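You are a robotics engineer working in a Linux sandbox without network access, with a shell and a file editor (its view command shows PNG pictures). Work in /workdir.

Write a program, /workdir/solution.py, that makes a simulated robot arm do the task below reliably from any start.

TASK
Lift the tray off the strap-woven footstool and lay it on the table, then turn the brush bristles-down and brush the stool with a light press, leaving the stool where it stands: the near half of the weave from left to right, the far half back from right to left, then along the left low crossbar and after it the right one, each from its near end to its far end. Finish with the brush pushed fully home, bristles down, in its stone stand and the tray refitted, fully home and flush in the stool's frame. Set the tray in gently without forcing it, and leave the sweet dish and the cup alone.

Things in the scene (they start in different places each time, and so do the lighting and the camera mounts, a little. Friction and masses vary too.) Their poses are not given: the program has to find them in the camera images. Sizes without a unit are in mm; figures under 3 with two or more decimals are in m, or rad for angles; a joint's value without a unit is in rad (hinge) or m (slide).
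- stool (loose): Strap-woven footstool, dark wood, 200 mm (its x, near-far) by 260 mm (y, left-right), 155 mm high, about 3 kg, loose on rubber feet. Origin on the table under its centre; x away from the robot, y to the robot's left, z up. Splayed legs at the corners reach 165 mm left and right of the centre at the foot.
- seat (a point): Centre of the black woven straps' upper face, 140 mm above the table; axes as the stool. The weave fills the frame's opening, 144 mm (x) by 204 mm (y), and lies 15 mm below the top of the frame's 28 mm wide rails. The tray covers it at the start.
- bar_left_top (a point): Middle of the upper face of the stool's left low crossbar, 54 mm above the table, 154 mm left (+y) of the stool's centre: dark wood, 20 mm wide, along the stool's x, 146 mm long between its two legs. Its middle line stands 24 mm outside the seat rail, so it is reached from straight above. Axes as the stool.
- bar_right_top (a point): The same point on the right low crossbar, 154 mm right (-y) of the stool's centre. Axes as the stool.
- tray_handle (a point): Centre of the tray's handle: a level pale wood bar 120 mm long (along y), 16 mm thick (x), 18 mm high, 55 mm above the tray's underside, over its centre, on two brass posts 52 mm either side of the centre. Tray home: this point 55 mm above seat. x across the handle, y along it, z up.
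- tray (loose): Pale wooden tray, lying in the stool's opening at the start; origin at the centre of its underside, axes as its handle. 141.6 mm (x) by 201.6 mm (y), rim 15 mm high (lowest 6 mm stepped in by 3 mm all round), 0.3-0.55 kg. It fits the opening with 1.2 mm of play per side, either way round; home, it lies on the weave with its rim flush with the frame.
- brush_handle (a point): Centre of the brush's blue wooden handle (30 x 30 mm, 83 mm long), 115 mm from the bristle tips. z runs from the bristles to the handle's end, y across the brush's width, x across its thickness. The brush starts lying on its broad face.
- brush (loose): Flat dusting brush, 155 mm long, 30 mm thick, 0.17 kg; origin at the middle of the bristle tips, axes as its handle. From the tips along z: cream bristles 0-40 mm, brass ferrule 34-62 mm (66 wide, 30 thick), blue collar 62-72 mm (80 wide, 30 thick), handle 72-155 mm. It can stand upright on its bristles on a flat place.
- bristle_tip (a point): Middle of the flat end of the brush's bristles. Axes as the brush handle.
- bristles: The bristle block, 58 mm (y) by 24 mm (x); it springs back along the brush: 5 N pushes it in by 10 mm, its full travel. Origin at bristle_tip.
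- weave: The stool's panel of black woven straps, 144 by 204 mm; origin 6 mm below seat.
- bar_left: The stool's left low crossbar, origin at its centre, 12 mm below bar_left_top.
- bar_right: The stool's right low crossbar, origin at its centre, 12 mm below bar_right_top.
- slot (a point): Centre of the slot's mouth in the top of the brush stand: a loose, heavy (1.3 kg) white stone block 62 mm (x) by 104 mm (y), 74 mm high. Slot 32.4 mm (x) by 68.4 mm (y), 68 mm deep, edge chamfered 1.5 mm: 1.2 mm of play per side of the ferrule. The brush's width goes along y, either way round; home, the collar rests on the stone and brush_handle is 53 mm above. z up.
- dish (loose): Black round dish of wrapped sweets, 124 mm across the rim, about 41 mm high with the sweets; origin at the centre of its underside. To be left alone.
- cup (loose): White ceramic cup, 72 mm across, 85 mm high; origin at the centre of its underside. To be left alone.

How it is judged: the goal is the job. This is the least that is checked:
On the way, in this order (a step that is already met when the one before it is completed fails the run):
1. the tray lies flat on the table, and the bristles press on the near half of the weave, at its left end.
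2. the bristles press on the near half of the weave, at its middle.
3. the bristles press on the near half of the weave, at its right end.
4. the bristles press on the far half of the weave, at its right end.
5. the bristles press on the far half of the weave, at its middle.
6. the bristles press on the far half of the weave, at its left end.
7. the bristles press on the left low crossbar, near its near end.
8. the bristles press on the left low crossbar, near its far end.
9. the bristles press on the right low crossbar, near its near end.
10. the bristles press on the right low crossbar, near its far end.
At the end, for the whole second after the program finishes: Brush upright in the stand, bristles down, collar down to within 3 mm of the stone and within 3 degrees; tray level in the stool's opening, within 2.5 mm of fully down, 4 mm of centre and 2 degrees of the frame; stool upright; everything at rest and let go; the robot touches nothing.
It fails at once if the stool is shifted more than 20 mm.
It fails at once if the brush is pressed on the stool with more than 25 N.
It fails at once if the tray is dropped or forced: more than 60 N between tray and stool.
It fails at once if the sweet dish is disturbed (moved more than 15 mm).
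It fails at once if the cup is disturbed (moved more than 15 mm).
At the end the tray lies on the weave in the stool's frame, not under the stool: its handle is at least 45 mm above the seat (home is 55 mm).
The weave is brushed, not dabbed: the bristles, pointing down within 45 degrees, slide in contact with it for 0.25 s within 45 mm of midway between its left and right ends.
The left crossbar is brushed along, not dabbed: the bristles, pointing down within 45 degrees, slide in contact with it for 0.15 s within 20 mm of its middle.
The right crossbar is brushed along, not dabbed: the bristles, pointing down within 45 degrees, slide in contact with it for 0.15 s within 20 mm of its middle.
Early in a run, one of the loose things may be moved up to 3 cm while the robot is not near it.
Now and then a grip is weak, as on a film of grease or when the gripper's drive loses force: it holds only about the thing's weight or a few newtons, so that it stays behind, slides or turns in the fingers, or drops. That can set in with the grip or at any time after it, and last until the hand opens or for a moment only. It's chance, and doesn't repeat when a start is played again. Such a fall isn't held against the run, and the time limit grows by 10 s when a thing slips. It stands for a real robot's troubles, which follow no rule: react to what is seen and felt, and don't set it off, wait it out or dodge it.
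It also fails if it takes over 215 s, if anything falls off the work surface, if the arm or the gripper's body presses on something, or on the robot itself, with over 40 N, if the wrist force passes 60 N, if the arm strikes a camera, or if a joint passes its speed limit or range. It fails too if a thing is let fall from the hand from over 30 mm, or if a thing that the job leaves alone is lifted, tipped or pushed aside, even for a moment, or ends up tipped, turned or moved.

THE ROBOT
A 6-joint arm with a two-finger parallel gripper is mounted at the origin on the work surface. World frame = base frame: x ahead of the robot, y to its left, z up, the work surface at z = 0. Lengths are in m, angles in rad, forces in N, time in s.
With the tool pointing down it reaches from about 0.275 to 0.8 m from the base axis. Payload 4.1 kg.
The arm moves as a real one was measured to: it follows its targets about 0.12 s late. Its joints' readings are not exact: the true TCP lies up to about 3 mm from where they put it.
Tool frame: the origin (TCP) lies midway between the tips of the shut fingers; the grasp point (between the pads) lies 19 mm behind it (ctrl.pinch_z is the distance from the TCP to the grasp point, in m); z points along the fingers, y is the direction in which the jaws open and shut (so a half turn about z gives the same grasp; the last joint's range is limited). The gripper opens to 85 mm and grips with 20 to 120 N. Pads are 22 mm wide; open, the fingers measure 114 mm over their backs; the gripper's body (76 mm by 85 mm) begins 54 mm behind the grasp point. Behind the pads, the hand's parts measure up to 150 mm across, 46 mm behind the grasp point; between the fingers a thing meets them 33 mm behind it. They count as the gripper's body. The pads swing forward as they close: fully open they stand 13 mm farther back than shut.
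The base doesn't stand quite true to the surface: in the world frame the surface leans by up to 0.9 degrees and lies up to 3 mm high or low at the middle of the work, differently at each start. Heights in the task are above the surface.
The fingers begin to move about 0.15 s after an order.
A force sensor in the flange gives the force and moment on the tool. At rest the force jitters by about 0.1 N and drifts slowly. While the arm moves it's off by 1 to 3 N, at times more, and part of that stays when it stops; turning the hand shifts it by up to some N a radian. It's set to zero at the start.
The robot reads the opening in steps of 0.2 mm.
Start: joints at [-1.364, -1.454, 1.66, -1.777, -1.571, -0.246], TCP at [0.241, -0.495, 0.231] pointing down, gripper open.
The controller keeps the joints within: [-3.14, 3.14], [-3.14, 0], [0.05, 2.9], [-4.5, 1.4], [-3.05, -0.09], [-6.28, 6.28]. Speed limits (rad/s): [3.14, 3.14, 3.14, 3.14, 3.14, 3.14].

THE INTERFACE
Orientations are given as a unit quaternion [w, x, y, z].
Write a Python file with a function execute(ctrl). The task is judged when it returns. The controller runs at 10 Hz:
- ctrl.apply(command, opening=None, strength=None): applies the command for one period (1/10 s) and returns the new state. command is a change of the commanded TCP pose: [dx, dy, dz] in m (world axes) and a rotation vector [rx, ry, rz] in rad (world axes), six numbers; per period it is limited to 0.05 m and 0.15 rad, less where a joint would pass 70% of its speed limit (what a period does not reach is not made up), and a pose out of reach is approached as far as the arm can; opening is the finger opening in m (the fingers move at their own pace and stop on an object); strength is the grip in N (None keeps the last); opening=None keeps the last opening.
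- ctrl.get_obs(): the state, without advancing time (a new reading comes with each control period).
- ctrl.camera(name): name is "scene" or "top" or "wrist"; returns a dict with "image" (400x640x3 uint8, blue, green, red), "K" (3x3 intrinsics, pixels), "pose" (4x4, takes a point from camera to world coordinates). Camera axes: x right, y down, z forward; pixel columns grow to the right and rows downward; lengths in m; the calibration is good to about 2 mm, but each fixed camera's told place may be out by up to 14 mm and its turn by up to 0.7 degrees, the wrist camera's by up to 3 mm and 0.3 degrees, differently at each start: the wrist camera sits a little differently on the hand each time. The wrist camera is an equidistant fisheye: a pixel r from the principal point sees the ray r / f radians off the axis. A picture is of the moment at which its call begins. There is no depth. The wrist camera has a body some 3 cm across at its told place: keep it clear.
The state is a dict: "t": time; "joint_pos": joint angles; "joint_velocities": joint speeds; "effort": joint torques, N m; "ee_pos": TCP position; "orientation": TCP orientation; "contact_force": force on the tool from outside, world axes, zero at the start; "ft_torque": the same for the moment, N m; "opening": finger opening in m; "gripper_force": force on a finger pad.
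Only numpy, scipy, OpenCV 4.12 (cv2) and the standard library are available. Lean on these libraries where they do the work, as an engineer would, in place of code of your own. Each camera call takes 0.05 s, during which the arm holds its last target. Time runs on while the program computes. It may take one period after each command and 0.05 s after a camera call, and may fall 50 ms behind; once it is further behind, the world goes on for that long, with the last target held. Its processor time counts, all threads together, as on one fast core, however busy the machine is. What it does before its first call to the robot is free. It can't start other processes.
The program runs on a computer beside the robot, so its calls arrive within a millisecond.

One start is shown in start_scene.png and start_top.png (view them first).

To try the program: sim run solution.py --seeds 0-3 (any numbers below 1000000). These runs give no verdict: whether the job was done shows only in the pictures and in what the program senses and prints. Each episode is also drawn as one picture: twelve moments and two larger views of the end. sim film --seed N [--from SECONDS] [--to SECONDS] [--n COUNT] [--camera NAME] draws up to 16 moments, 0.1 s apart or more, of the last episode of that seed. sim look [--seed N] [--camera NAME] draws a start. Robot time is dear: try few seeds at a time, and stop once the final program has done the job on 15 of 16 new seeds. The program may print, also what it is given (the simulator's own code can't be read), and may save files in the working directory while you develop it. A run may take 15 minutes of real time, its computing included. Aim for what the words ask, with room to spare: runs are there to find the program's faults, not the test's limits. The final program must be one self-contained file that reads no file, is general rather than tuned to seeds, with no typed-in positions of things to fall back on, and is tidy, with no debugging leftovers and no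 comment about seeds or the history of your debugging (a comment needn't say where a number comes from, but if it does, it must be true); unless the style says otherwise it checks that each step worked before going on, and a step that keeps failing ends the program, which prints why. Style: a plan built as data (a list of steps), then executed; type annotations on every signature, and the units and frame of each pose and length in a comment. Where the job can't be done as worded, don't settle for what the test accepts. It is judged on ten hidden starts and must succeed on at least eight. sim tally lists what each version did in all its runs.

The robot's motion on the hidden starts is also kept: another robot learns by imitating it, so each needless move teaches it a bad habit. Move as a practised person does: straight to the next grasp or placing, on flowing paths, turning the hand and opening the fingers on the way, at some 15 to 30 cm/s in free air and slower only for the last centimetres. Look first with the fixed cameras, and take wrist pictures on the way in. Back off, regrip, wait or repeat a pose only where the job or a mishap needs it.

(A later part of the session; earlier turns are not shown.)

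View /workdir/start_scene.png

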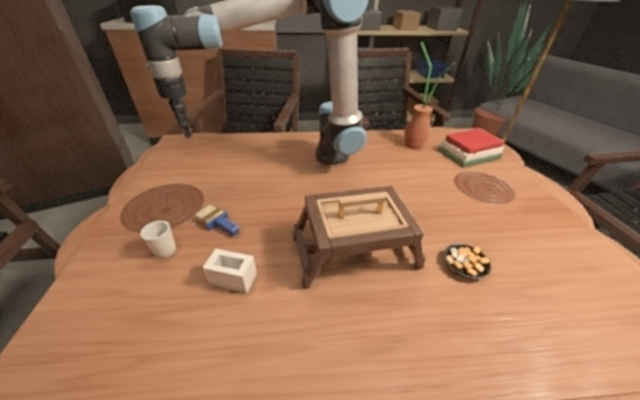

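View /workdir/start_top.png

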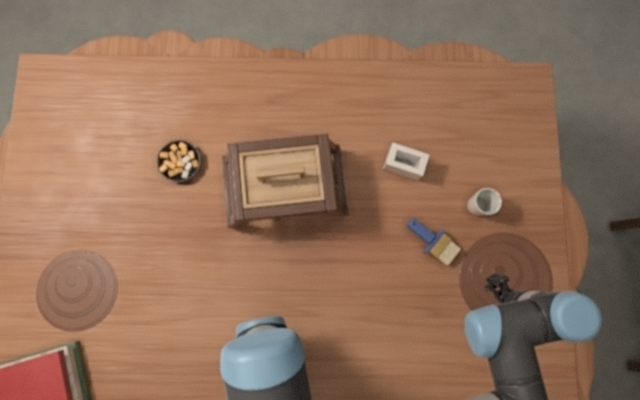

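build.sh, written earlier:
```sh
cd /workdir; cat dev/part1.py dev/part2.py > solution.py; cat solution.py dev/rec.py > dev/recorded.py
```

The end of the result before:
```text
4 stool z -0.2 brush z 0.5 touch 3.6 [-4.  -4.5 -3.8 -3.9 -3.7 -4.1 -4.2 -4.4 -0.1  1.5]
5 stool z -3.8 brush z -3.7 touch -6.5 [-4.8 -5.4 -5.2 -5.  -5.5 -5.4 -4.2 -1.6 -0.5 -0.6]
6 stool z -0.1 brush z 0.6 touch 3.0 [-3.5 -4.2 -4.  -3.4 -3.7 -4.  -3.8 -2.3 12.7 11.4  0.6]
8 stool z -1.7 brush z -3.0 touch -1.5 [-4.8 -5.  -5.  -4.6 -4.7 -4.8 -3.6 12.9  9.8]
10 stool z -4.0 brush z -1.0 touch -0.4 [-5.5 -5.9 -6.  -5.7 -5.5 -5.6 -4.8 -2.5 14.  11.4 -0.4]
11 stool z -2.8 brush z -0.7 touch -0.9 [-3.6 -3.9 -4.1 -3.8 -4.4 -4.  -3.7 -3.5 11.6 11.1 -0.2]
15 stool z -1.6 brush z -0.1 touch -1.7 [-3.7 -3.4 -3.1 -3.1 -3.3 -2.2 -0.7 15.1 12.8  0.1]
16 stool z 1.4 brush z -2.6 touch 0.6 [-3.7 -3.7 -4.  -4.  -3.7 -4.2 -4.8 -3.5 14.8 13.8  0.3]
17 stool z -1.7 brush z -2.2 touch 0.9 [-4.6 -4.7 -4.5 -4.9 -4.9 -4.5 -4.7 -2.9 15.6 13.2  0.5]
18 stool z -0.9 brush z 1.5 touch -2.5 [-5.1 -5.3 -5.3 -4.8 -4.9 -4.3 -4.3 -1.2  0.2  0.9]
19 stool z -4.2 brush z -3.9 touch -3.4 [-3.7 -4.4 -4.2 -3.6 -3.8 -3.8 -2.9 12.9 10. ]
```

```bash
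cd /workdir && sim film --seed 101 --from 5 --to 14 --n 16 --camera wrist
```

```text
picture: /workdir/pics/part_3_101.png
```

View /workdir/pics/part_3_101.png

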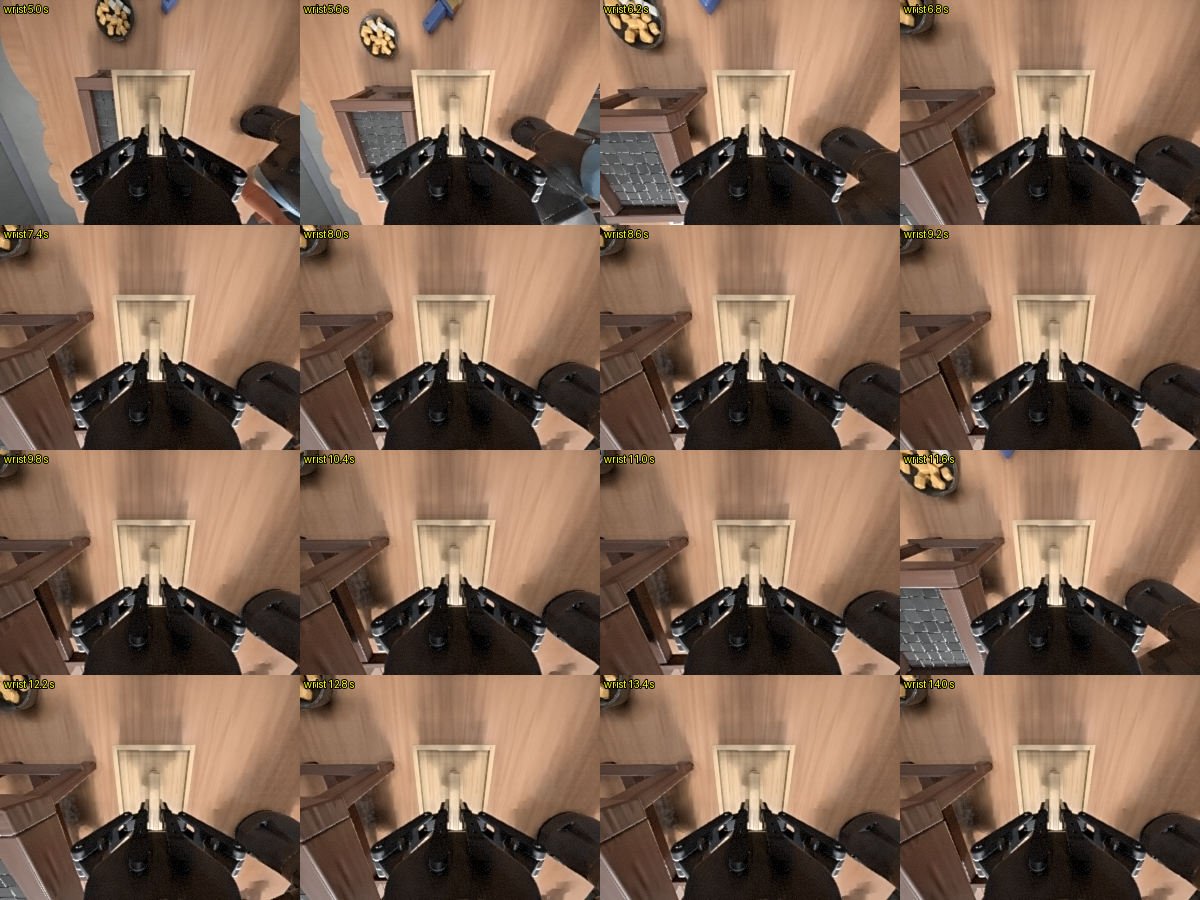

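```bash
cd /workdir && sed "s/^        t=_REC.get('t',0);inj=False/        t=_REC.get('t',0);inj=False\n        if t>4.8:raise KeyError('cut')/" dev/recorded.py > dev/short.py && sim run dev/short.py --seeds 101 | tail -4; python3 dev/show.py 20 0 5 f; python3 dev/pv.py 20 1 8
```

View /workdir/pics/z.png

```text
    
    /workdir/runs/r020.pkl end t=4.9
seed 101 drawn, picture: /workdir/pics/film_45_101.png
1 run
0.00       p1 PADS [ 240.  -494.6  232.2] [-64.05   0.   180.  ] 156 0.70
0.00       p1 BRUSH [ 437.1 -405.4   13. ] [-132.35   -0.03    0.01] 223 0.78
0.00       p1 BRUSH [ 437.1 -405.4   13.1] [-132.35   -0.03    0.01] 223 0.77
2.67       p7 SEATED_TRAY [566.2 -13.7 138.1] [2.6  0.01 0.  ] 62 1.00
2.67       p7 SEATED_TRAY [566.2 -13.7 138.1] [2.61 0.01 0.01] 60 1.00
3.12       p8 SEATED_TRAY [566.4 -13.2 137.1] [ 2.5  -0.01 -0.02] 78 1.00
4.08       p10 held SEATED_TRAY [ 0.   0.4 35.1] [-90.   -0.1   0. ] 70 0.50
4.08       p10 held SEATED_TRAY [ 0.   0.5 35.2] [-90.   -0.2   0. ] 70 0.50
4.08       p10 held SEATED_TRAY [ 0.   1.7 30.5] [-90.   -3.4   0. ] 70 0.38
4.08       p10 held SEATED_TRAY [ 0.1  4.7 62.7] [-90.    0.6   0. ] 76 0.40
4.08       p10 held SEATED_TRAY [ 0.1 -0.8 30.7] [-90.    0.7   0. ] 70 0.50
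4.53       p11 held TRAY [-0.2  0.1 33.4] [-90.1  -0.2  -0.1] 70 0.93
```

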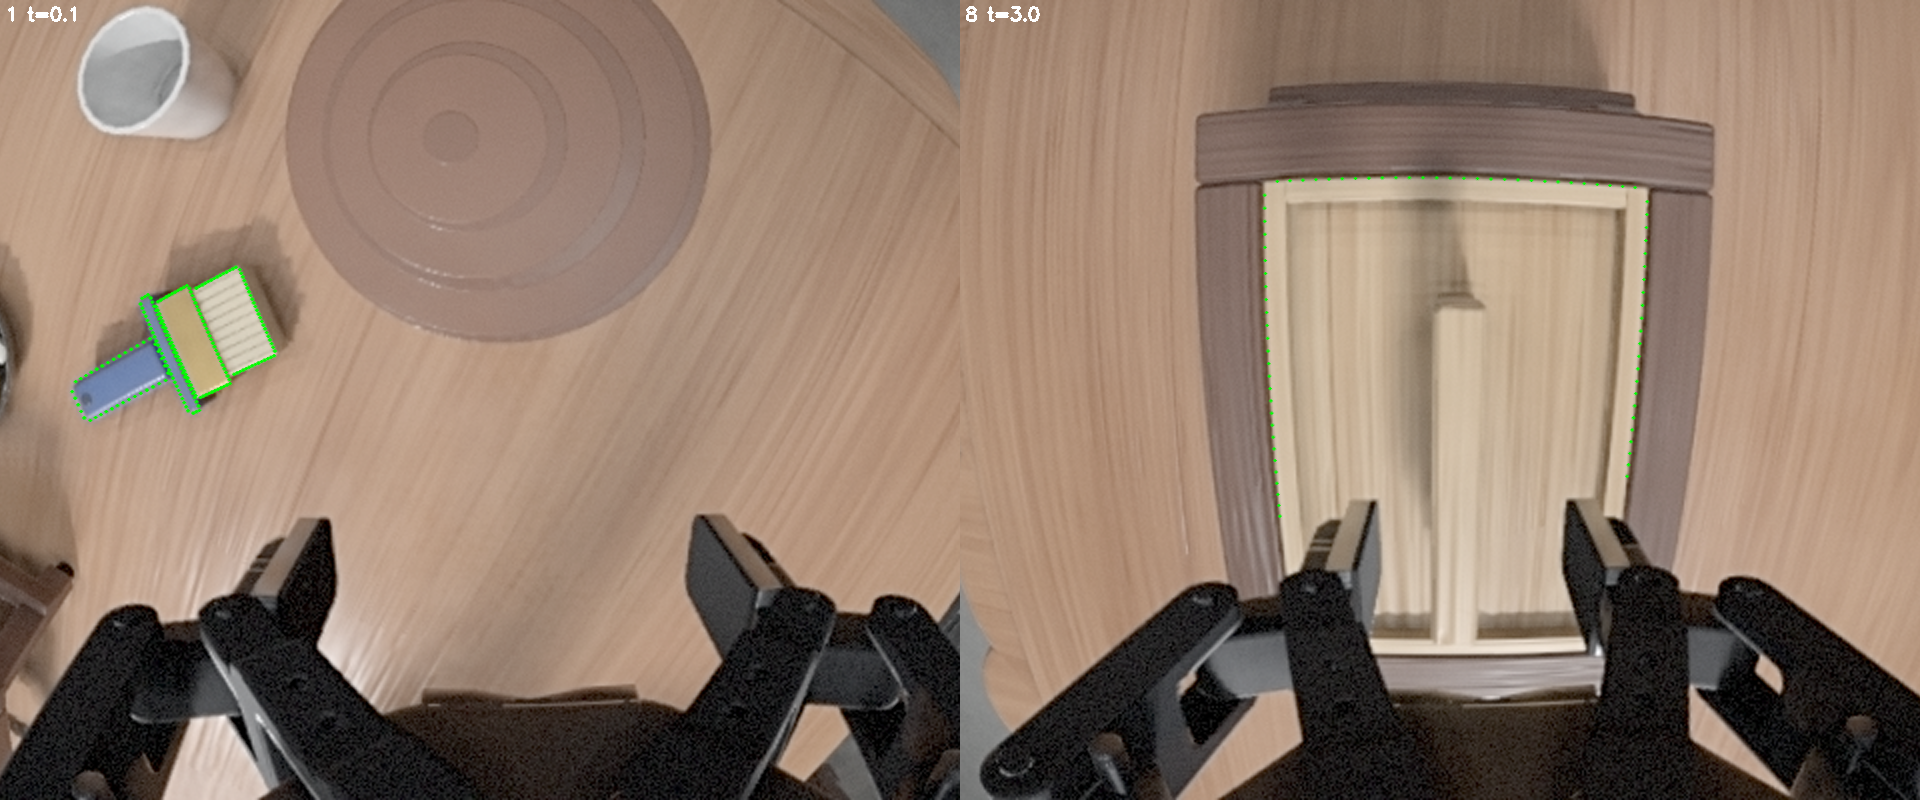

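```bash
cd /workdir && cat > dev/t28.py <<'E'
from tools import *
import sys;sys.argv=[0,'solution']
from t21 import *
np.set_printoptions(precision=2)
r=load(20);k=10;sc,v=scene(r,k);c=r['pics'][k];T=tcp(c['obs'])@c['grip'];v.screens=v.screens[:1]
im=draw(S,v,[(S.TRAY,T)],5,(200,70,450,260));cv2.imwrite('pics/z.png',im)
P,A,_=S.visible_edges(S.TRAY,T,v);pull,off,con=S.edge_constraints(S.TRAY,T,v,P,A,5)
for p,o,cc in list(zip(P,off,con))[::3]:print(p*1e3,'%.2f %.2f'%(o,cc))
print(v.image[170,228:250].mean(1).astype(int),v.image[170,392:416].mean(1).astype(int))
E
python3 dev/t28.py
```

View /workdir/pics/z.png

```text
[ -65.92 -100.79   14.59] 0.14 0.59
[ -51.27 -100.79   14.59] -0.14 0.60
[ -36.62 -100.79   14.59] -0.03 0.60
[ -21.97 -100.79   14.59] 0.03 0.52
[  -7.32 -100.79   14.59] 0.06 0.53
[   7.32 -100.79   14.59] 0.03 0.70
[  21.97 -100.79   14.59] 0.24 0.56
[  36.62 -100.79   14.59] 0.35 0.61
[  51.27 -100.79   14.59] 0.27 0.59
[  65.92 -100.79   14.59] 0.16 0.68
[-70.75 -86.05  14.72] -1.83 1.04
[-70.75 -71.3   14.72] -1.65 0.91
[-70.75 -56.55  14.72] -1.79 1.02
[-70.75 -41.8   14.72] -1.69 1.03
[-70.75 -27.04  14.72] -1.74 0.84
[-70.75 -12.29  14.72] -1.66 0.93
[-70.75   2.46  14.72] -1.53 0.92
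[ 70.76 -86.05  14.69] 2.33 0.56
[ 70.76 -71.3   14.69] 2.10 0.56
[ 70.76 -56.55  14.69] 2.08 0.49
[ 70.76 -41.8   14.69] 1.93 0.52
[ 70.76 -27.04  14.69] 1.92 0.46
[ 70.76 -12.29  14.69] 1.68 0.52
[70.76  2.46 14.69] 1.55 0.49
[155 156 158 154 153 152 152 157 164 167 173 176 177 173 170 172 169 162 145 133 141 157] [153 151 152 155 159 156 148 145 146 144 147 150 155 155 153 155 159 161 164 164 162 161 158 158]
```

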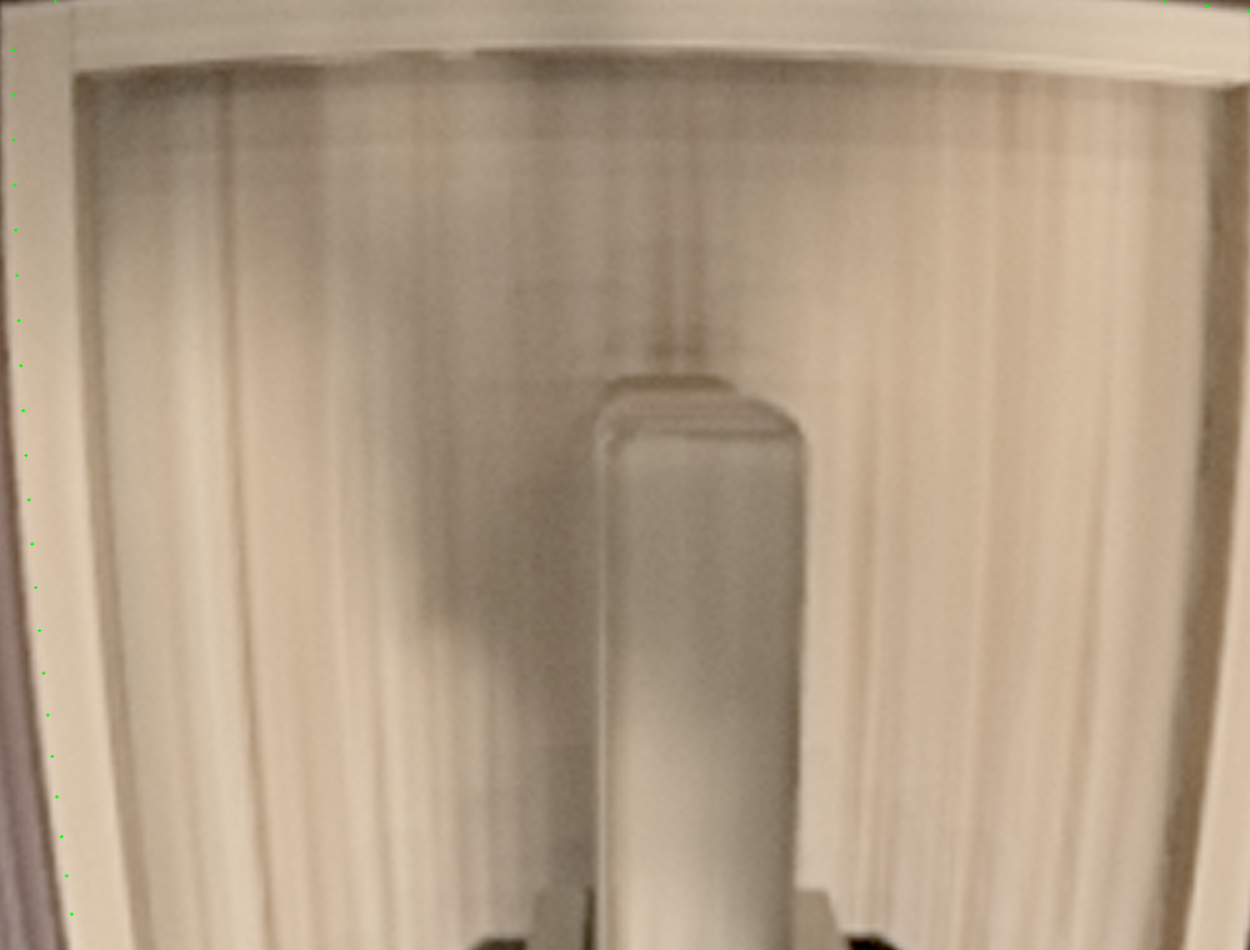

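```bash
cd /workdir && PYTHONPATH=dev python3 - <<'E'
from ed import F
f=F('dev/part2.py')
f.rep("""        doubt = np.r_[np.where(shut, 0.0003, 0.003), np.where(shut, 0.03, 0.003)]
        fit = fit_edges(shape, expected, [view], doubt, (5, 3, 2))""","""        doubt = np.r_[np.where(shut, 0.001, 0.003), np.where(shut, 0.03, 0.003)]
        fit = fit_edges(shape, expected, [view], doubt, (6, 4, 2))""")
f.rep("loose = np.r_[np.where(shut, 0.0003, 0.008)","loose = np.r_[np.where(shut, 0.001, 0.008)")
f.rep("if moved.good and moved.agreed > fit.agreed + 0.15:","if moved.good and moved.clarity > fit.clarity + 0.1:")
f.between("        if not arm.lower([(shift(z=-0.015) @ spot","        self.let_go()\n        scene.look_from_top","""        deepest = (shift(z=-0.012) @ spot @ TRAY_GRASP)[2, 3]  # of the TCP, world; the table is met before
        arm.lower([(displaced(arm.lead, (deepest - arm.lead[2, 3]) * UP), CREEP)], 3.5)
""")
f.save()
f=F('dev/part1.py')
f.rep("return self.seen >= 40 and self.agreed > 0.6","return self.seen >= 40 and self.agreed > 0.6 and self.clarity > 0.45")
f.save()
E
sh dev/build.sh; cat > dev/t29.py <<'E'
from tools import *
import sys;NM=sys.argv[1];NS=sys.argv[2:];sys.argv=[0,'solution']
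from t21 import *
np.set_printoptions(precision=2)
rng=np.random.default_rng(0)
for n in NS:
    r=load(n);ks=[k for k,c in enumerate(r['pics']) if c['held']==NM and c['name']=='wrist'][::1 if NM=='tray' else 3]
    C=[];bad=[];lock=[];E=[]
    for k in ks:
        ev=[e for e in r['ev'] if e[2]=='fit' and e[1]==k]
        sc,v=scene(r,k);sc.stool.pose=r['pics'][k]['poses']['stool'];T=tcp(r['pics'][k]['obs'])
        sh=S.TRAY if NM=='tray' else getattr(S,ev[0][3]) if ev and 'BRUSH' in ev[0][3] else S.BRUSH
        if NM=='tray' and k<12:sc.held.shape=S.SEATED_TRAY
        g0=S.inv(S.TRAY_GRASP) if NM=='tray' else r['pics'][k]['grip']
        sc.grip=S.shift(*rng.uniform(-1,1,3)*.0012)@g0;f=sc.measure_grip(v,sh)
        if f.seen<40:continue
        C.append(f.clarity);d=S.misfit(sh,f.pose,g0)*1e3
        if not f.good or d>4:bad.append((k,round(d,1),round(f.agreed,2),round(f.clarity,2)))
        else:E.append(d)
        sc.grip=S.shift(z=.03 if NM=='tray' else 0)@g0 if NM=='tray' else g0@S.screws(np.array([[0,0,0,0,rng.choice([-1,1])*rng.uniform(.15,.6),0]]),np.array([.008,0,.128]))[0]
        h=sc.measure_grip(v,sh)
        if not h.good:lock.append('-')
        elif S.misfit(sh,h.pose,f.pose)>.005:lock.append('F%d:%.2f'%(k,h.clarity))
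    print(n,len(C),'clar',np.percentile(C,[0,10,50]),'err',np.percentile(E,[50,100]),'bad',bad,'from-wrong',*lock)
E
python3 dev/t29.py tray 2 3 4 5 6 7 8 9 10 11 13 15 16 17 18 19 20;python3 dev/t29.py brush 2 3 4 5 6 8 10 11 13 14 15 16 17 18 19
```

```text
2 19 clar [0.61 0.62 0.95] err [0.59 0.94] bad [] from-wrong - F11:0.46 - - - - - - - - - - - - F115:0.48 - - - -
3 23 clar [0.72 0.78 0.92] err [0.87 2.02] bad [] from-wrong F10:0.48 F11:0.61 F12:0.65 F13:0.70 F14:0.73 F15:0.72 F16:0.70 F17:0.70 F18:0.94 F19:0.94 F20:0.94 F21:0.94 F120:0.94 F121:0.71 F122:0.72 F123:0.73 F124:0.72 F125:0.67 F126:0.59 F127:0.55 - - -
4 20 clar [0.54 0.57 0.93] err [0.49 1.04] bad [] from-wrong F10:0.76 F11:0.76 F12:0.66 - F14:0.73 F15:0.82 F16:0.91 F17:0.93 F18:0.94 F88:0.92 F89:0.90 F90:0.78 - - F93:0.74 - - - - -
5 21 clar [0.7  0.74 0.98] err [1.16 1.41] bad [(13, 1.2, 0.54, 0.7), (94, 0.5, 0.57, 0.71)] from-wrong F10:0.94 F11:0.94 F12:0.83 - F14:0.72 F15:0.78 F16:0.79 F17:0.81 F18:0.80 F19:0.81 F20:0.81 F91:0.80 F92:0.77 F93:0.66 - - F96:0.70 - - - -
6 20 clar [0.78 0.81 0.99] err [0.49 0.73] bad [] from-wrong - F11:0.60 - - - - - - - - - - - - - - - - - -
7 24 clar [0.64 0.69 0.95] err [3.73 3.98] bad [(13, 4.2, 0.89, 0.96)] from-wrong - - - - - - - - - - - - - - - - - - - - - - - -
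8 22 clar [0.69 0.7  0.98] err [0.61 1.65] bad [] from-wrong - - - - - - - - - - - - - - - - - - - - - -
9 9 clar [0.65 0.72 0.89] err [1.25 1.39] bad [] from-wrong F11:0.70 - F13:0.70 F14:0.51 F15:0.69 F16:0.80 F17:0.81 F18:0.81 F19:0.81
10 20 clar [0.72 0.75 0.99] err [0.96 3.26] bad [] from-wrong - - - - - - - - - - - - - - - - - - - -
11 28 clar [0.04 0.73 1.  ] err [0.53 0.87] bad [(12, 18.1, 1.0, 1.0), (13, 2.0, 0.07, 0.04), (14, 26.0, 1.0, 1.0), (15, 25.1, 1.0, 1.0), (16, 20.8, 1.0, 1.0), (17, 19.0, 1.0, 1.0)] from-wrong F11:0.72 F12:0.96 - - - - F24:0.72 - F26:0.68 F27:0.85 F28:0.88 F29:0.84 F30:0.84 F110:0.85 F112:0.89 F113:0.83 F114:0.66 - F116:0.79 F117:0.77 - - - - -
13 16 clar [0.68 0.69 0.96] err [0.8  1.05] bad [] from-wrong - - F12:0.64 F13:0.51 F14:0.61 F112:0.95 F114:0.94 F115:0.88 F116:0.74 F117:0.52 - - - - - -
15 22 clar [0.61 0.62 0.95] err [1.09 1.52] bad [] from-wrong - - - - - - - - - - - - - - - - - - - - - -
16 20 clar [0.65 0.74 0.9 ] err [1.37 1.72] bad [] from-wrong F11:0.69 - F13:0.70 F14:0.52 F15:0.67 F16:0.80 F17:0.81 F18:0.80 F19:0.81 F92:0.82 F94:0.79 F95:0.74 F96:0.65 F97:0.65 F98:0.72 F99:0.69 - - - -
17 21 clar [0.66 0.69 0.97] err [0.66 1.1 ] bad [] from-wrong - - - - - - - - - - - - - - - - - - - - -
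18 21 clar [0.69 0.79 0.94] err [1.04 1.38] bad [] from-wrong - - F13:0.49 - F15:0.53 - - - - - - - - - - - - - - - -
19 21 clar [0.65 0.67 0.96] err [2.23 2.77] bad [] from-wrong - - - - - - - - - F20:0.55 - - - - - - - - - - -
20 2 clar [1. 1. 1.] err [0.89 1.02] bad [] from-wrong F10:0.69 F11:0.71
2 21 clar [0.71 0.74 0.79] err [2.35 3.79] bad [(37, 15.6, 0.72, 0.77)] from-wrong
3 25 clar [0.76 0.78 0.83] err [2.81 3.84] bad [(38, 4.1, 0.72, 0.76), (89, 4.3, 0.82, 0.82)] from-wrong F44:0.68
4 16 clar [0.62 0.65 0.75] err [0.64 2.99] bad [(30, 4.2, 0.85, 0.81), (78, 1.0, 0.59, 0.66)] from-wrong
5 17 clar [0.77 0.82 0.89] err [0.88 2.04] bad [] from-wrong F82:0.78
6 16 clar [0.75 0.78 0.84] err [0.79 3.92] bad [] from-wrong F35:0.48 F71:0.85 F74:0.85
8 17 clar [0.76 0.78 0.82] err [0.78 1.51] bad [] from-wrong F78:0.82
10 16 clar [0.73 0.74 0.82] err [0.58 2.7 ] bad [] from-wrong F37:0.80
11 19 clar [0.72 0.77 0.85] err [1.08 3.9 ] bad [(43, 4.0, 0.85, 0.83)] from-wrong F55:0.54 F88:0.74
13 20 clar [0.1 0.7 0.8] err [0.87 2.38] bad [(27, 1.2, 0.14, 0.1), (47, 13.2, 0.74, 0.76)] from-wrong -
14 19 clar [0.72 0.79 0.88] err [1.25 2.56] bad [] from-wrong
15 16 clar [0.75 0.76 0.83] err [0.63 1.36] bad [(32, 4.1, 0.92, 0.82)] from-wrong
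16 18 clar [0.73 0.74 0.81] err [0.88 3.78] bad [] from-wrong F42:0.78 F45:0.77 - F78:0.85 F84:0.65
17 16 clar [0.76 0.77 0.81] err [0.69 2.33] bad [] from-wrong
18 19 clar [0.76 0.76 0.82] err [0.84 3.72] bad [] from-wrong F43:0.81
19 18 clar [0.74 0.75 0.8 ] err [0.73 2.1 ] bad [(71, 5.6, 0.76, 0.74)] from-wrong -
```

```bash
cd /workdir && PYTHONPATH=dev python3 - <<'E'
from ed import F
f=F('dev/part2.py')
f.rep("""                if moved.good and moved.clarity > fit.clarity + 0.1:
""","""                on_pads = distance_to_boxes(carry(inv(moved.pose) @ tcp, PAD_CORE), shape.solid).min() < 0
                if moved.good and on_pads and moved.clarity > fit.clarity + 0.1:
""")
f.between("        if misfit(thing.shape, grip, self.first_grip) < SLIP:","        if thing is scene.brush and first_and_slight",'''        slight = misfit(thing.shape, grip, self.first_grip) < 3 * SLIP
        if slight and misfit(thing.shape, grip, scene.grip) < SLIP:
            if not self.pressing:
                scene.grip = displaced(scene.grip, *(0.35 * part for part in gap(scene.grip, grip)))
            return
        first_and_slight = slight and not self.shifted
        scene.grip, self.shifted = grip, True
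''')
f.save()
f=F('dev/part1.py')
f.rep("""

def hand_spheres""","""# Points (m, tool frame) well inside the outline of the shut pads: a held thing covers one at least.
PAD_CORE = np.array([(x, 0, z) for x in (-0.006, 0, 0.006) for z in (-0.006, -0.019, -0.031)])


def hand_spheres""")
f.save()
E
sh dev/build.sh; cat > dev/t30.py <<'E'
from tools import *
import sys;sys.argv=[0,'solution']
from t21 import *
# force the wide search: wrong guesses that are not the false lock
for n in (3,4,5,9,11,13,16,20):
    r=load(n);out=[]
    for k in [k for k,c in enumerate(r['pics']) if c['held']=='tray' and c['name']=='wrist'][::2]:
        sc,v=scene(r,k);g0=S.inv(S.TRAY_GRASP)
        if k<12:sc.held.shape=S.SEATED_TRAY
        sc.grip=S.shift(z=.014)@g0;f=sc.measure_grip(v,S.TRAY);z=S.inv(f.pose)[2,3]*1e3
        sc.grip=S.shift(z=.03)@g0;h=sc.measure_grip(v,S.TRAY)
        out.append('%s%.0f/%s%.0f'%('' if f.good else '-',z,'' if h.good else '-',S.inv(h.pose)[2,3]*1e3))
    print(n,*out)
E
python3 dev/t30.py
```

```text
3 32/65 33/64 33/63 33/63 33/-63 33/-63 33/-63 33/63 33/63 33/65 33/-63 33/-63
4 33/-66 34/-66 34/-64 34/-64 33/-64 33/-63 -47/-63 33/-66 -47/-63 -47/-63
5 33/-63 -47/-63 -47/-63 -47/-63 -47/-63 -47/-64 33/-63 -47/-63 33/63 33/-63 33/-63
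9 33/-67 33/-66 -47/-64 33/-64 33/-64
11 33/-64 -46/-67 51/58 51/52 33/-65 33/-63 33/-63 33/-63 33/-63 33/-63 33/-63 32/-64 32/-63 32/-63
13 33/-66 33/-66 33/-64 33/-63 33/-63 33/-66 33/-63 33/-63
16 33/-67 33/-66 -47/-64 -47/-64 33/-64 33/-64 32/-65 32/-66 32/-63 32/-63
20 33/-66
```

```bash
cd /workdir && PYTHONPATH=dev python3 - <<'E'
from ed import F
f=F('dev/part2.py')
f.rep("""                on_pads = distance_to_boxes(carry(inv(moved.pose) @ tcp, PAD_CORE), shape.solid).min() < 0
                if moved.good and on_pads and moved.clarity""","""                if moved.good and between_pads(shape, moved.pose, tcp) and moved.clarity""")
f.rep("""            loose = np.r_[""","""            poses = poses[between_pads(shape, poses, tcp, 0.002)]
            loose = np.r_[""")
f.rep("""            for index in np.argsort(-edge_support(shape, poses, expected, view))[:4]:
                moved = fit_edges(shape, poses[index], [view], loose, (6, 4, 3, 2))""","""            for index in np.argsort(-edge_support(shape, poses, expected, view))[:4] if len(poses) else ():
                moved = fit_edges(shape, poses[index], [view], loose, (6, 4, 3, 2))""")
f.save()
f=F('dev/part1.py')
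f.rep('''def hand_spheres''','''def between_pads(shape: Shape, poses: Array, tcp: Pose, depth: float = 0.0) -> Array:
    """Whether a thing at a world pose, or at each of several, reaches depth (m) past the pads' core."""
    return distance_to_boxes(carry(inv(poses) @ tcp, PAD_CORE), shape.solid).min(-1) < -depth


def hand_spheres''')
f.between("def edge_support(","def screws",'''def edge_support(shape: Shape, poses: Array, like: Pose, view: View) -> Array:
    """For world poses (m, 4, 4), how much contrast (0 to 1) lies across the edges that show at like."""
    points, along, _ = (part[::3] for part in visible_edges(shape, like, view))
    across = 2 * edge_normals(like, view, points, along)[0]
    where = view.project(carry(poses, points))
    change = np.log(view.sample(where - across) / view.sample(where + across))
    return np.clip((change.mean(-1) if shape.pale else norm(change)) / 0.4, 0, 1).mean(1)


''')
f.between("def edge_constraints(","def fit_edges",'''def edge_normals(pose: Pose, view: View, points: Array, along: Array) -> tuple[Array, Array]:
    """How edge points (m, thing's frame) of a thing at a world pose show in a picture.

    Returns the edges' unit normals there (n, 2), pointing away from the thing's z axis, and the
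    pixels that each point moves along its normal per m along the thing's axes (n, 3).
    """
    where = view.project(carry(pose, points))
    slopes = np.stack([view.project(carry(pose, points + step)) - where for step in 1e-5 * np.eye(3)], -1) / 1e-5
    normal = unit(np.einsum('nij,nj->ni', slopes, along))[:, ::-1] * [1, -1]
    pull = np.einsum('ni,nij->nj', normal, slopes)
    sign = np.where((pull * points * (1 - along))[:, :2].sum(1, keepdims=True) < 0, -1, 1)
    return sign * normal, sign * pull


def edge_constraints(shape: Shape, pose: Pose, view: View, points: Array, along: Array,
                     reach: float) -> tuple[Array, Array, Array]:
    """For such points: those pixels per m, and the offset (pixels) and contrast of the picture's edge."""
    normal, pull = edge_normals(pose, view, points, along)
    return pull, *edge_offsets(view, view.project(carry(pose, points)), normal, reach, shape.pale)


''')
f.save()
E
sh dev/build.sh; python3 dev/t30.py;python3 dev/t29.py tray 3 5 11 20 | sed 's/from-wrong.*//'; python3 dev/t29.py brush 2 3 6 13 16 19; python3 dev/t21.py solution SEATED_TRAY,STAND 7 14 | grep -v none
```

```text
3 32/65 33/64 33/63 33/63 33/-63 33/-63 33/-63 33/63 33/63 33/65 33/-63 33/-63
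4 33/33 34/34 34/-64 34/34 33/34 33/33 33/-63 33/33 -47/-63 -47/-63
5 33/-63 33/-63 33/33 33/33 33/33 33/33 33/33 33/-63 33/63 33/-63 33/-63
9 33/33 33/33 33/33 33/33 33/33
11 33/33 -46/-67 51/58 51/52 33/-65 33/-63 33/-63 33/33 33/33 33/33 33/-63 32/33 32/-63 32/-63
13 33/33 33/33 33/34 33/33 33/33 33/33 33/-63 33/-63
16 33/33 33/33 33/33 33/33 33/33 33/33 32/33 32/33 32/-63 32/-63
20 33/33
3 23 clar [0.72 0.78 0.92] err [0.86 1.83] bad [] 
5 21 clar [0.7  0.74 0.98] err [0.85 1.42] bad [(13, 1.2, 0.54, 0.7)] 
11 28 clar [0.04 0.69 0.99] err [0.52 1.  ] bad [(12, 18.3, 1.0, 1.0), (13, 2.0, 0.07, 0.04), (14, 3.2, 0.26, 0.15), (15, 25.0, 1.0, 1.0), (16, 20.8, 1.0, 1.0), (17, 19.0, 1.0, 1.0)] 
20 2 clar [1. 1. 1.] err [0.93 1.15] bad [] 
2 21 clar [0.71 0.74 0.79] err [2.35 3.79] bad [(37, 15.6, 0.72, 0.77)] from-wrong
3 25 clar [0.76 0.78 0.83] err [2.81 3.84] bad [(38, 4.1, 0.72, 0.76), (89, 4.3, 0.82, 0.82)] from-wrong F44:0.68
6 16 clar [0.79 0.81 0.84] err [0.95 3.91] bad [] from-wrong F74:0.85 F77:0.89
13 20 clar [0.12 0.76 0.8 ] err [0.88 2.4 ] bad [(27, 0.8, 0.06, 0.12), (47, 13.5, 0.76, 0.78)] from-wrong -
16 18 clar [0.74 0.75 0.8 ] err [0.8  3.35] bad [] from-wrong F45:0.77 - F81:0.81 F84:0.68
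19 18 clar [0.72 0.75 0.8 ] err [0.71 2.17] bad [(71, 6.0, 0.7, 0.72)] from-wrong -
7 8 SEATED_TRAY 71 ok 10 [561.7  28.6 153.6] outl [] ms 71 83
7 9 SEATED_TRAY 78 ok 10 [561.4  29.  153.7] outl [] ms 60 87
7 10 SEATED_TRAY 72 ok 3 [561.1  29.  153.5] outl [] ms 0 81
7 90 STAND 90 ok 10 [ 615.7 -325.4   68.1] outl [] ms 74 88
7 91 STAND 116 ok 10 [ 616.1 -325.2   68.5] outl [] ms 62 95
14 7 SEATED_TRAY 55 ok 10 [527.3  -0.  151.7] outl [] ms 38 43
14 8 SEATED_TRAY 79 ok 10 [526.5   1.1 149.6] outl [] ms 42 54
14 9 SEATED_TRAY 74 ok 6 [526.3   0.8 149.5] outl [] ms 48 64
14 75 STAND 109 ok 10 [616.9 308.   69.8] outl [3.4 3. ] ms 70 135
14 76 STAND 175 ok 10 [618.1 309.8  67.2] outl [] ms 107 137
14 77 STAND 141 ok 7 [615.  307.3  69.2] outl [] ms 138 170
14 84 STAND 109 ok 10 [615.2 305.5  70.1] outl [] ms 85 104
14 85 STAND 107 ok 10 [615.1 305.5  67.8] outl [] ms 91 102
```

```bash
cd /workdir && python3 -m pyflakes solution.py; md5sum solution.py; sim run solution.py --seeds 101,104-107 2>&1
```

View /workdir/pics/film_44_100.png

```text
4216828dd64c5f77768861a50c312fe0  solution.py
seed 101: ran (47.53 s, 0.07 s of it while the program computed)
  peaks (forces smoothed over 0.04 s; joint_speed as a share of its limit): {'wrist_N': 7.53, 'joint_speed': 0.64}
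  printed:
    Done in 46.2 s.
seed 104: ran (47.09 s, 0.09 s of it while the program computed)
  peaks (forces smoothed over 0.04 s; joint_speed as a share of its limit): {'wrist_N': 19.19, 'joint_speed': 0.36}
  printed:
    Done in 45.8 s.
seed 105: ran (46.55 s, 0.05 s of it while the program computed)
  peaks (forces smoothed over 0.04 s; joint_speed as a share of its limit): {'wrist_N': 11.63, 'joint_speed': 0.41}
  printed:
    Done in 45.2 s.
seed 106: ran (48.3 s, 0.15 s of it while the program computed)
  peaks (forces smoothed over 0.04 s; joint_speed as a share of its limit): {'wrist_N': 17.25, 'joint_speed': 0.44}
  printed:
    Done in 47.0 s.
seed 107: ran (47.23 s, 0.08 s of it while the program computed)
  peaks (forces smoothed over 0.04 s; joint_speed as a share of its limit): {'wrist_N': 19.3, 'joint_speed': 0.58}
  printed:
    Done in 45.9 s.
seed 101 drawn, picture: /workdir/pics/film_50_101.png
seed 104 drawn, picture: /workdir/pics/film_50_104.png
seed 105 drawn, picture: /workdir/pics/film_50_105.png
seed 106 drawn, picture: /workdir/pics/film_50_106.png
seed 107 drawn, picture: /workdir/pics/film_50_107.png
5 run
```

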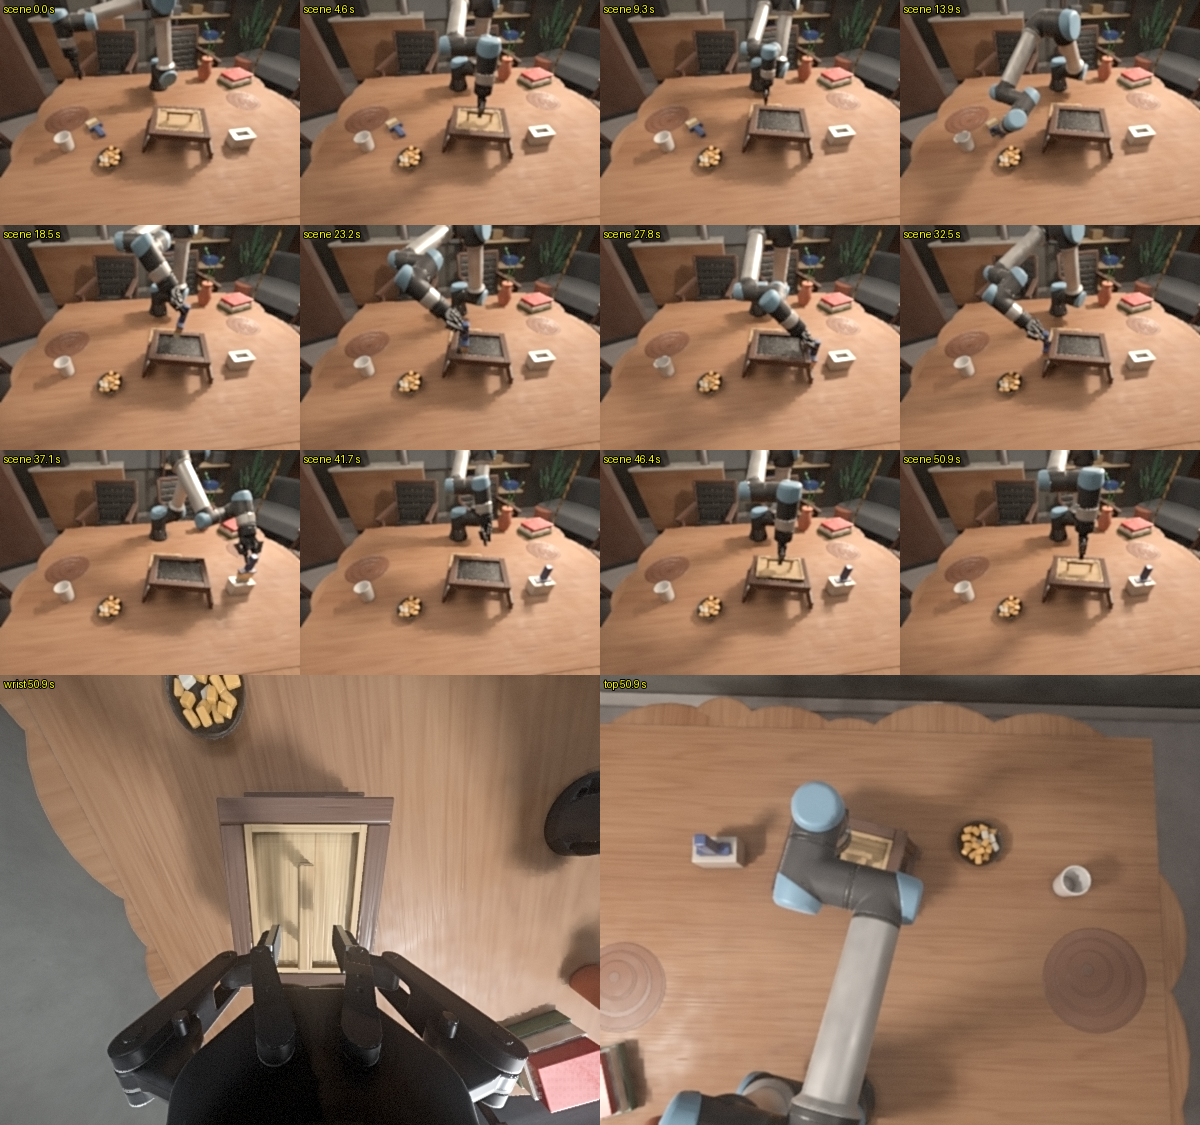

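```bash
cd /workdir && sim run solution.py --seeds 108-113 2>&1
```

```text
seed 108: ran (47.43 s, 0.07 s of it while the program computed)
  peaks (forces smoothed over 0.04 s; joint_speed as a share of its limit): {'wrist_N': 7.97, 'joint_speed': 0.41}
  printed:
    Done in 46.1 s.
seed 109: ran (46.83 s, 0.08 s of it while the program computed)
  peaks (forces smoothed over 0.04 s; joint_speed as a share of its limit): {'wrist_N': 15.43, 'joint_speed': 0.42}
  printed:
    Done in 45.5 s.
seed 110: ran (47.98 s, 0.12 s of it while the program computed)
  peaks (forces smoothed over 0.04 s; joint_speed as a share of its limit): {'wrist_N': 7.85, 'joint_speed': 0.62}
  printed:
    Done in 46.7 s.
seed 111: ran (45.73 s, 0.07 s of it while the program computed)
  peaks (forces smoothed over 0.04 s; joint_speed as a share of its limit): {'wrist_N': 10.07, 'joint_speed': 0.46}
  printed:
    Done in 44.4 s.
seed 112: ran (48.83 s, 0.12 s of it while the program computed)
  peaks (forces smoothed over 0.04 s; joint_speed as a share of its limit): {'wrist_N': 15.57, 'joint_speed': 0.49}
  printed:
    Done in 47.5 s.
seed 113: ran (65.46 s, 0.11 s of it while the program computed)
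  peaks (forces smoothed over 0.04 s; joint_speed as a share of its limit): {'wrist_N': 13.33, 'joint_speed': 0.54}
  printed:
    23.5 s, brush the left crossbar: the arm does not reach its target
    28.7 s, brush the left crossbar: the arm does not reach its target
    34.1 s, brush the left crossbar: the bristles lost touch on the way
    38.6 s, brush the left crossbar: the bristles lost touch on the way
    Done in 64.2 s.
seed 108 drawn, picture: /workdir/pics/film_56_108.png
seed 109 drawn, picture: /workdir/pics/film_56_109.png
seed 110 drawn, picture: /workdir/pics/film_56_110.png
seed 111 drawn, picture: /workdir/pics/film_56_111.png
seed 112 drawn, picture: /workdir/pics/film_56_112.png
seed 113 drawn, picture: /workdir/pics/film_56_113.png
6 run
```

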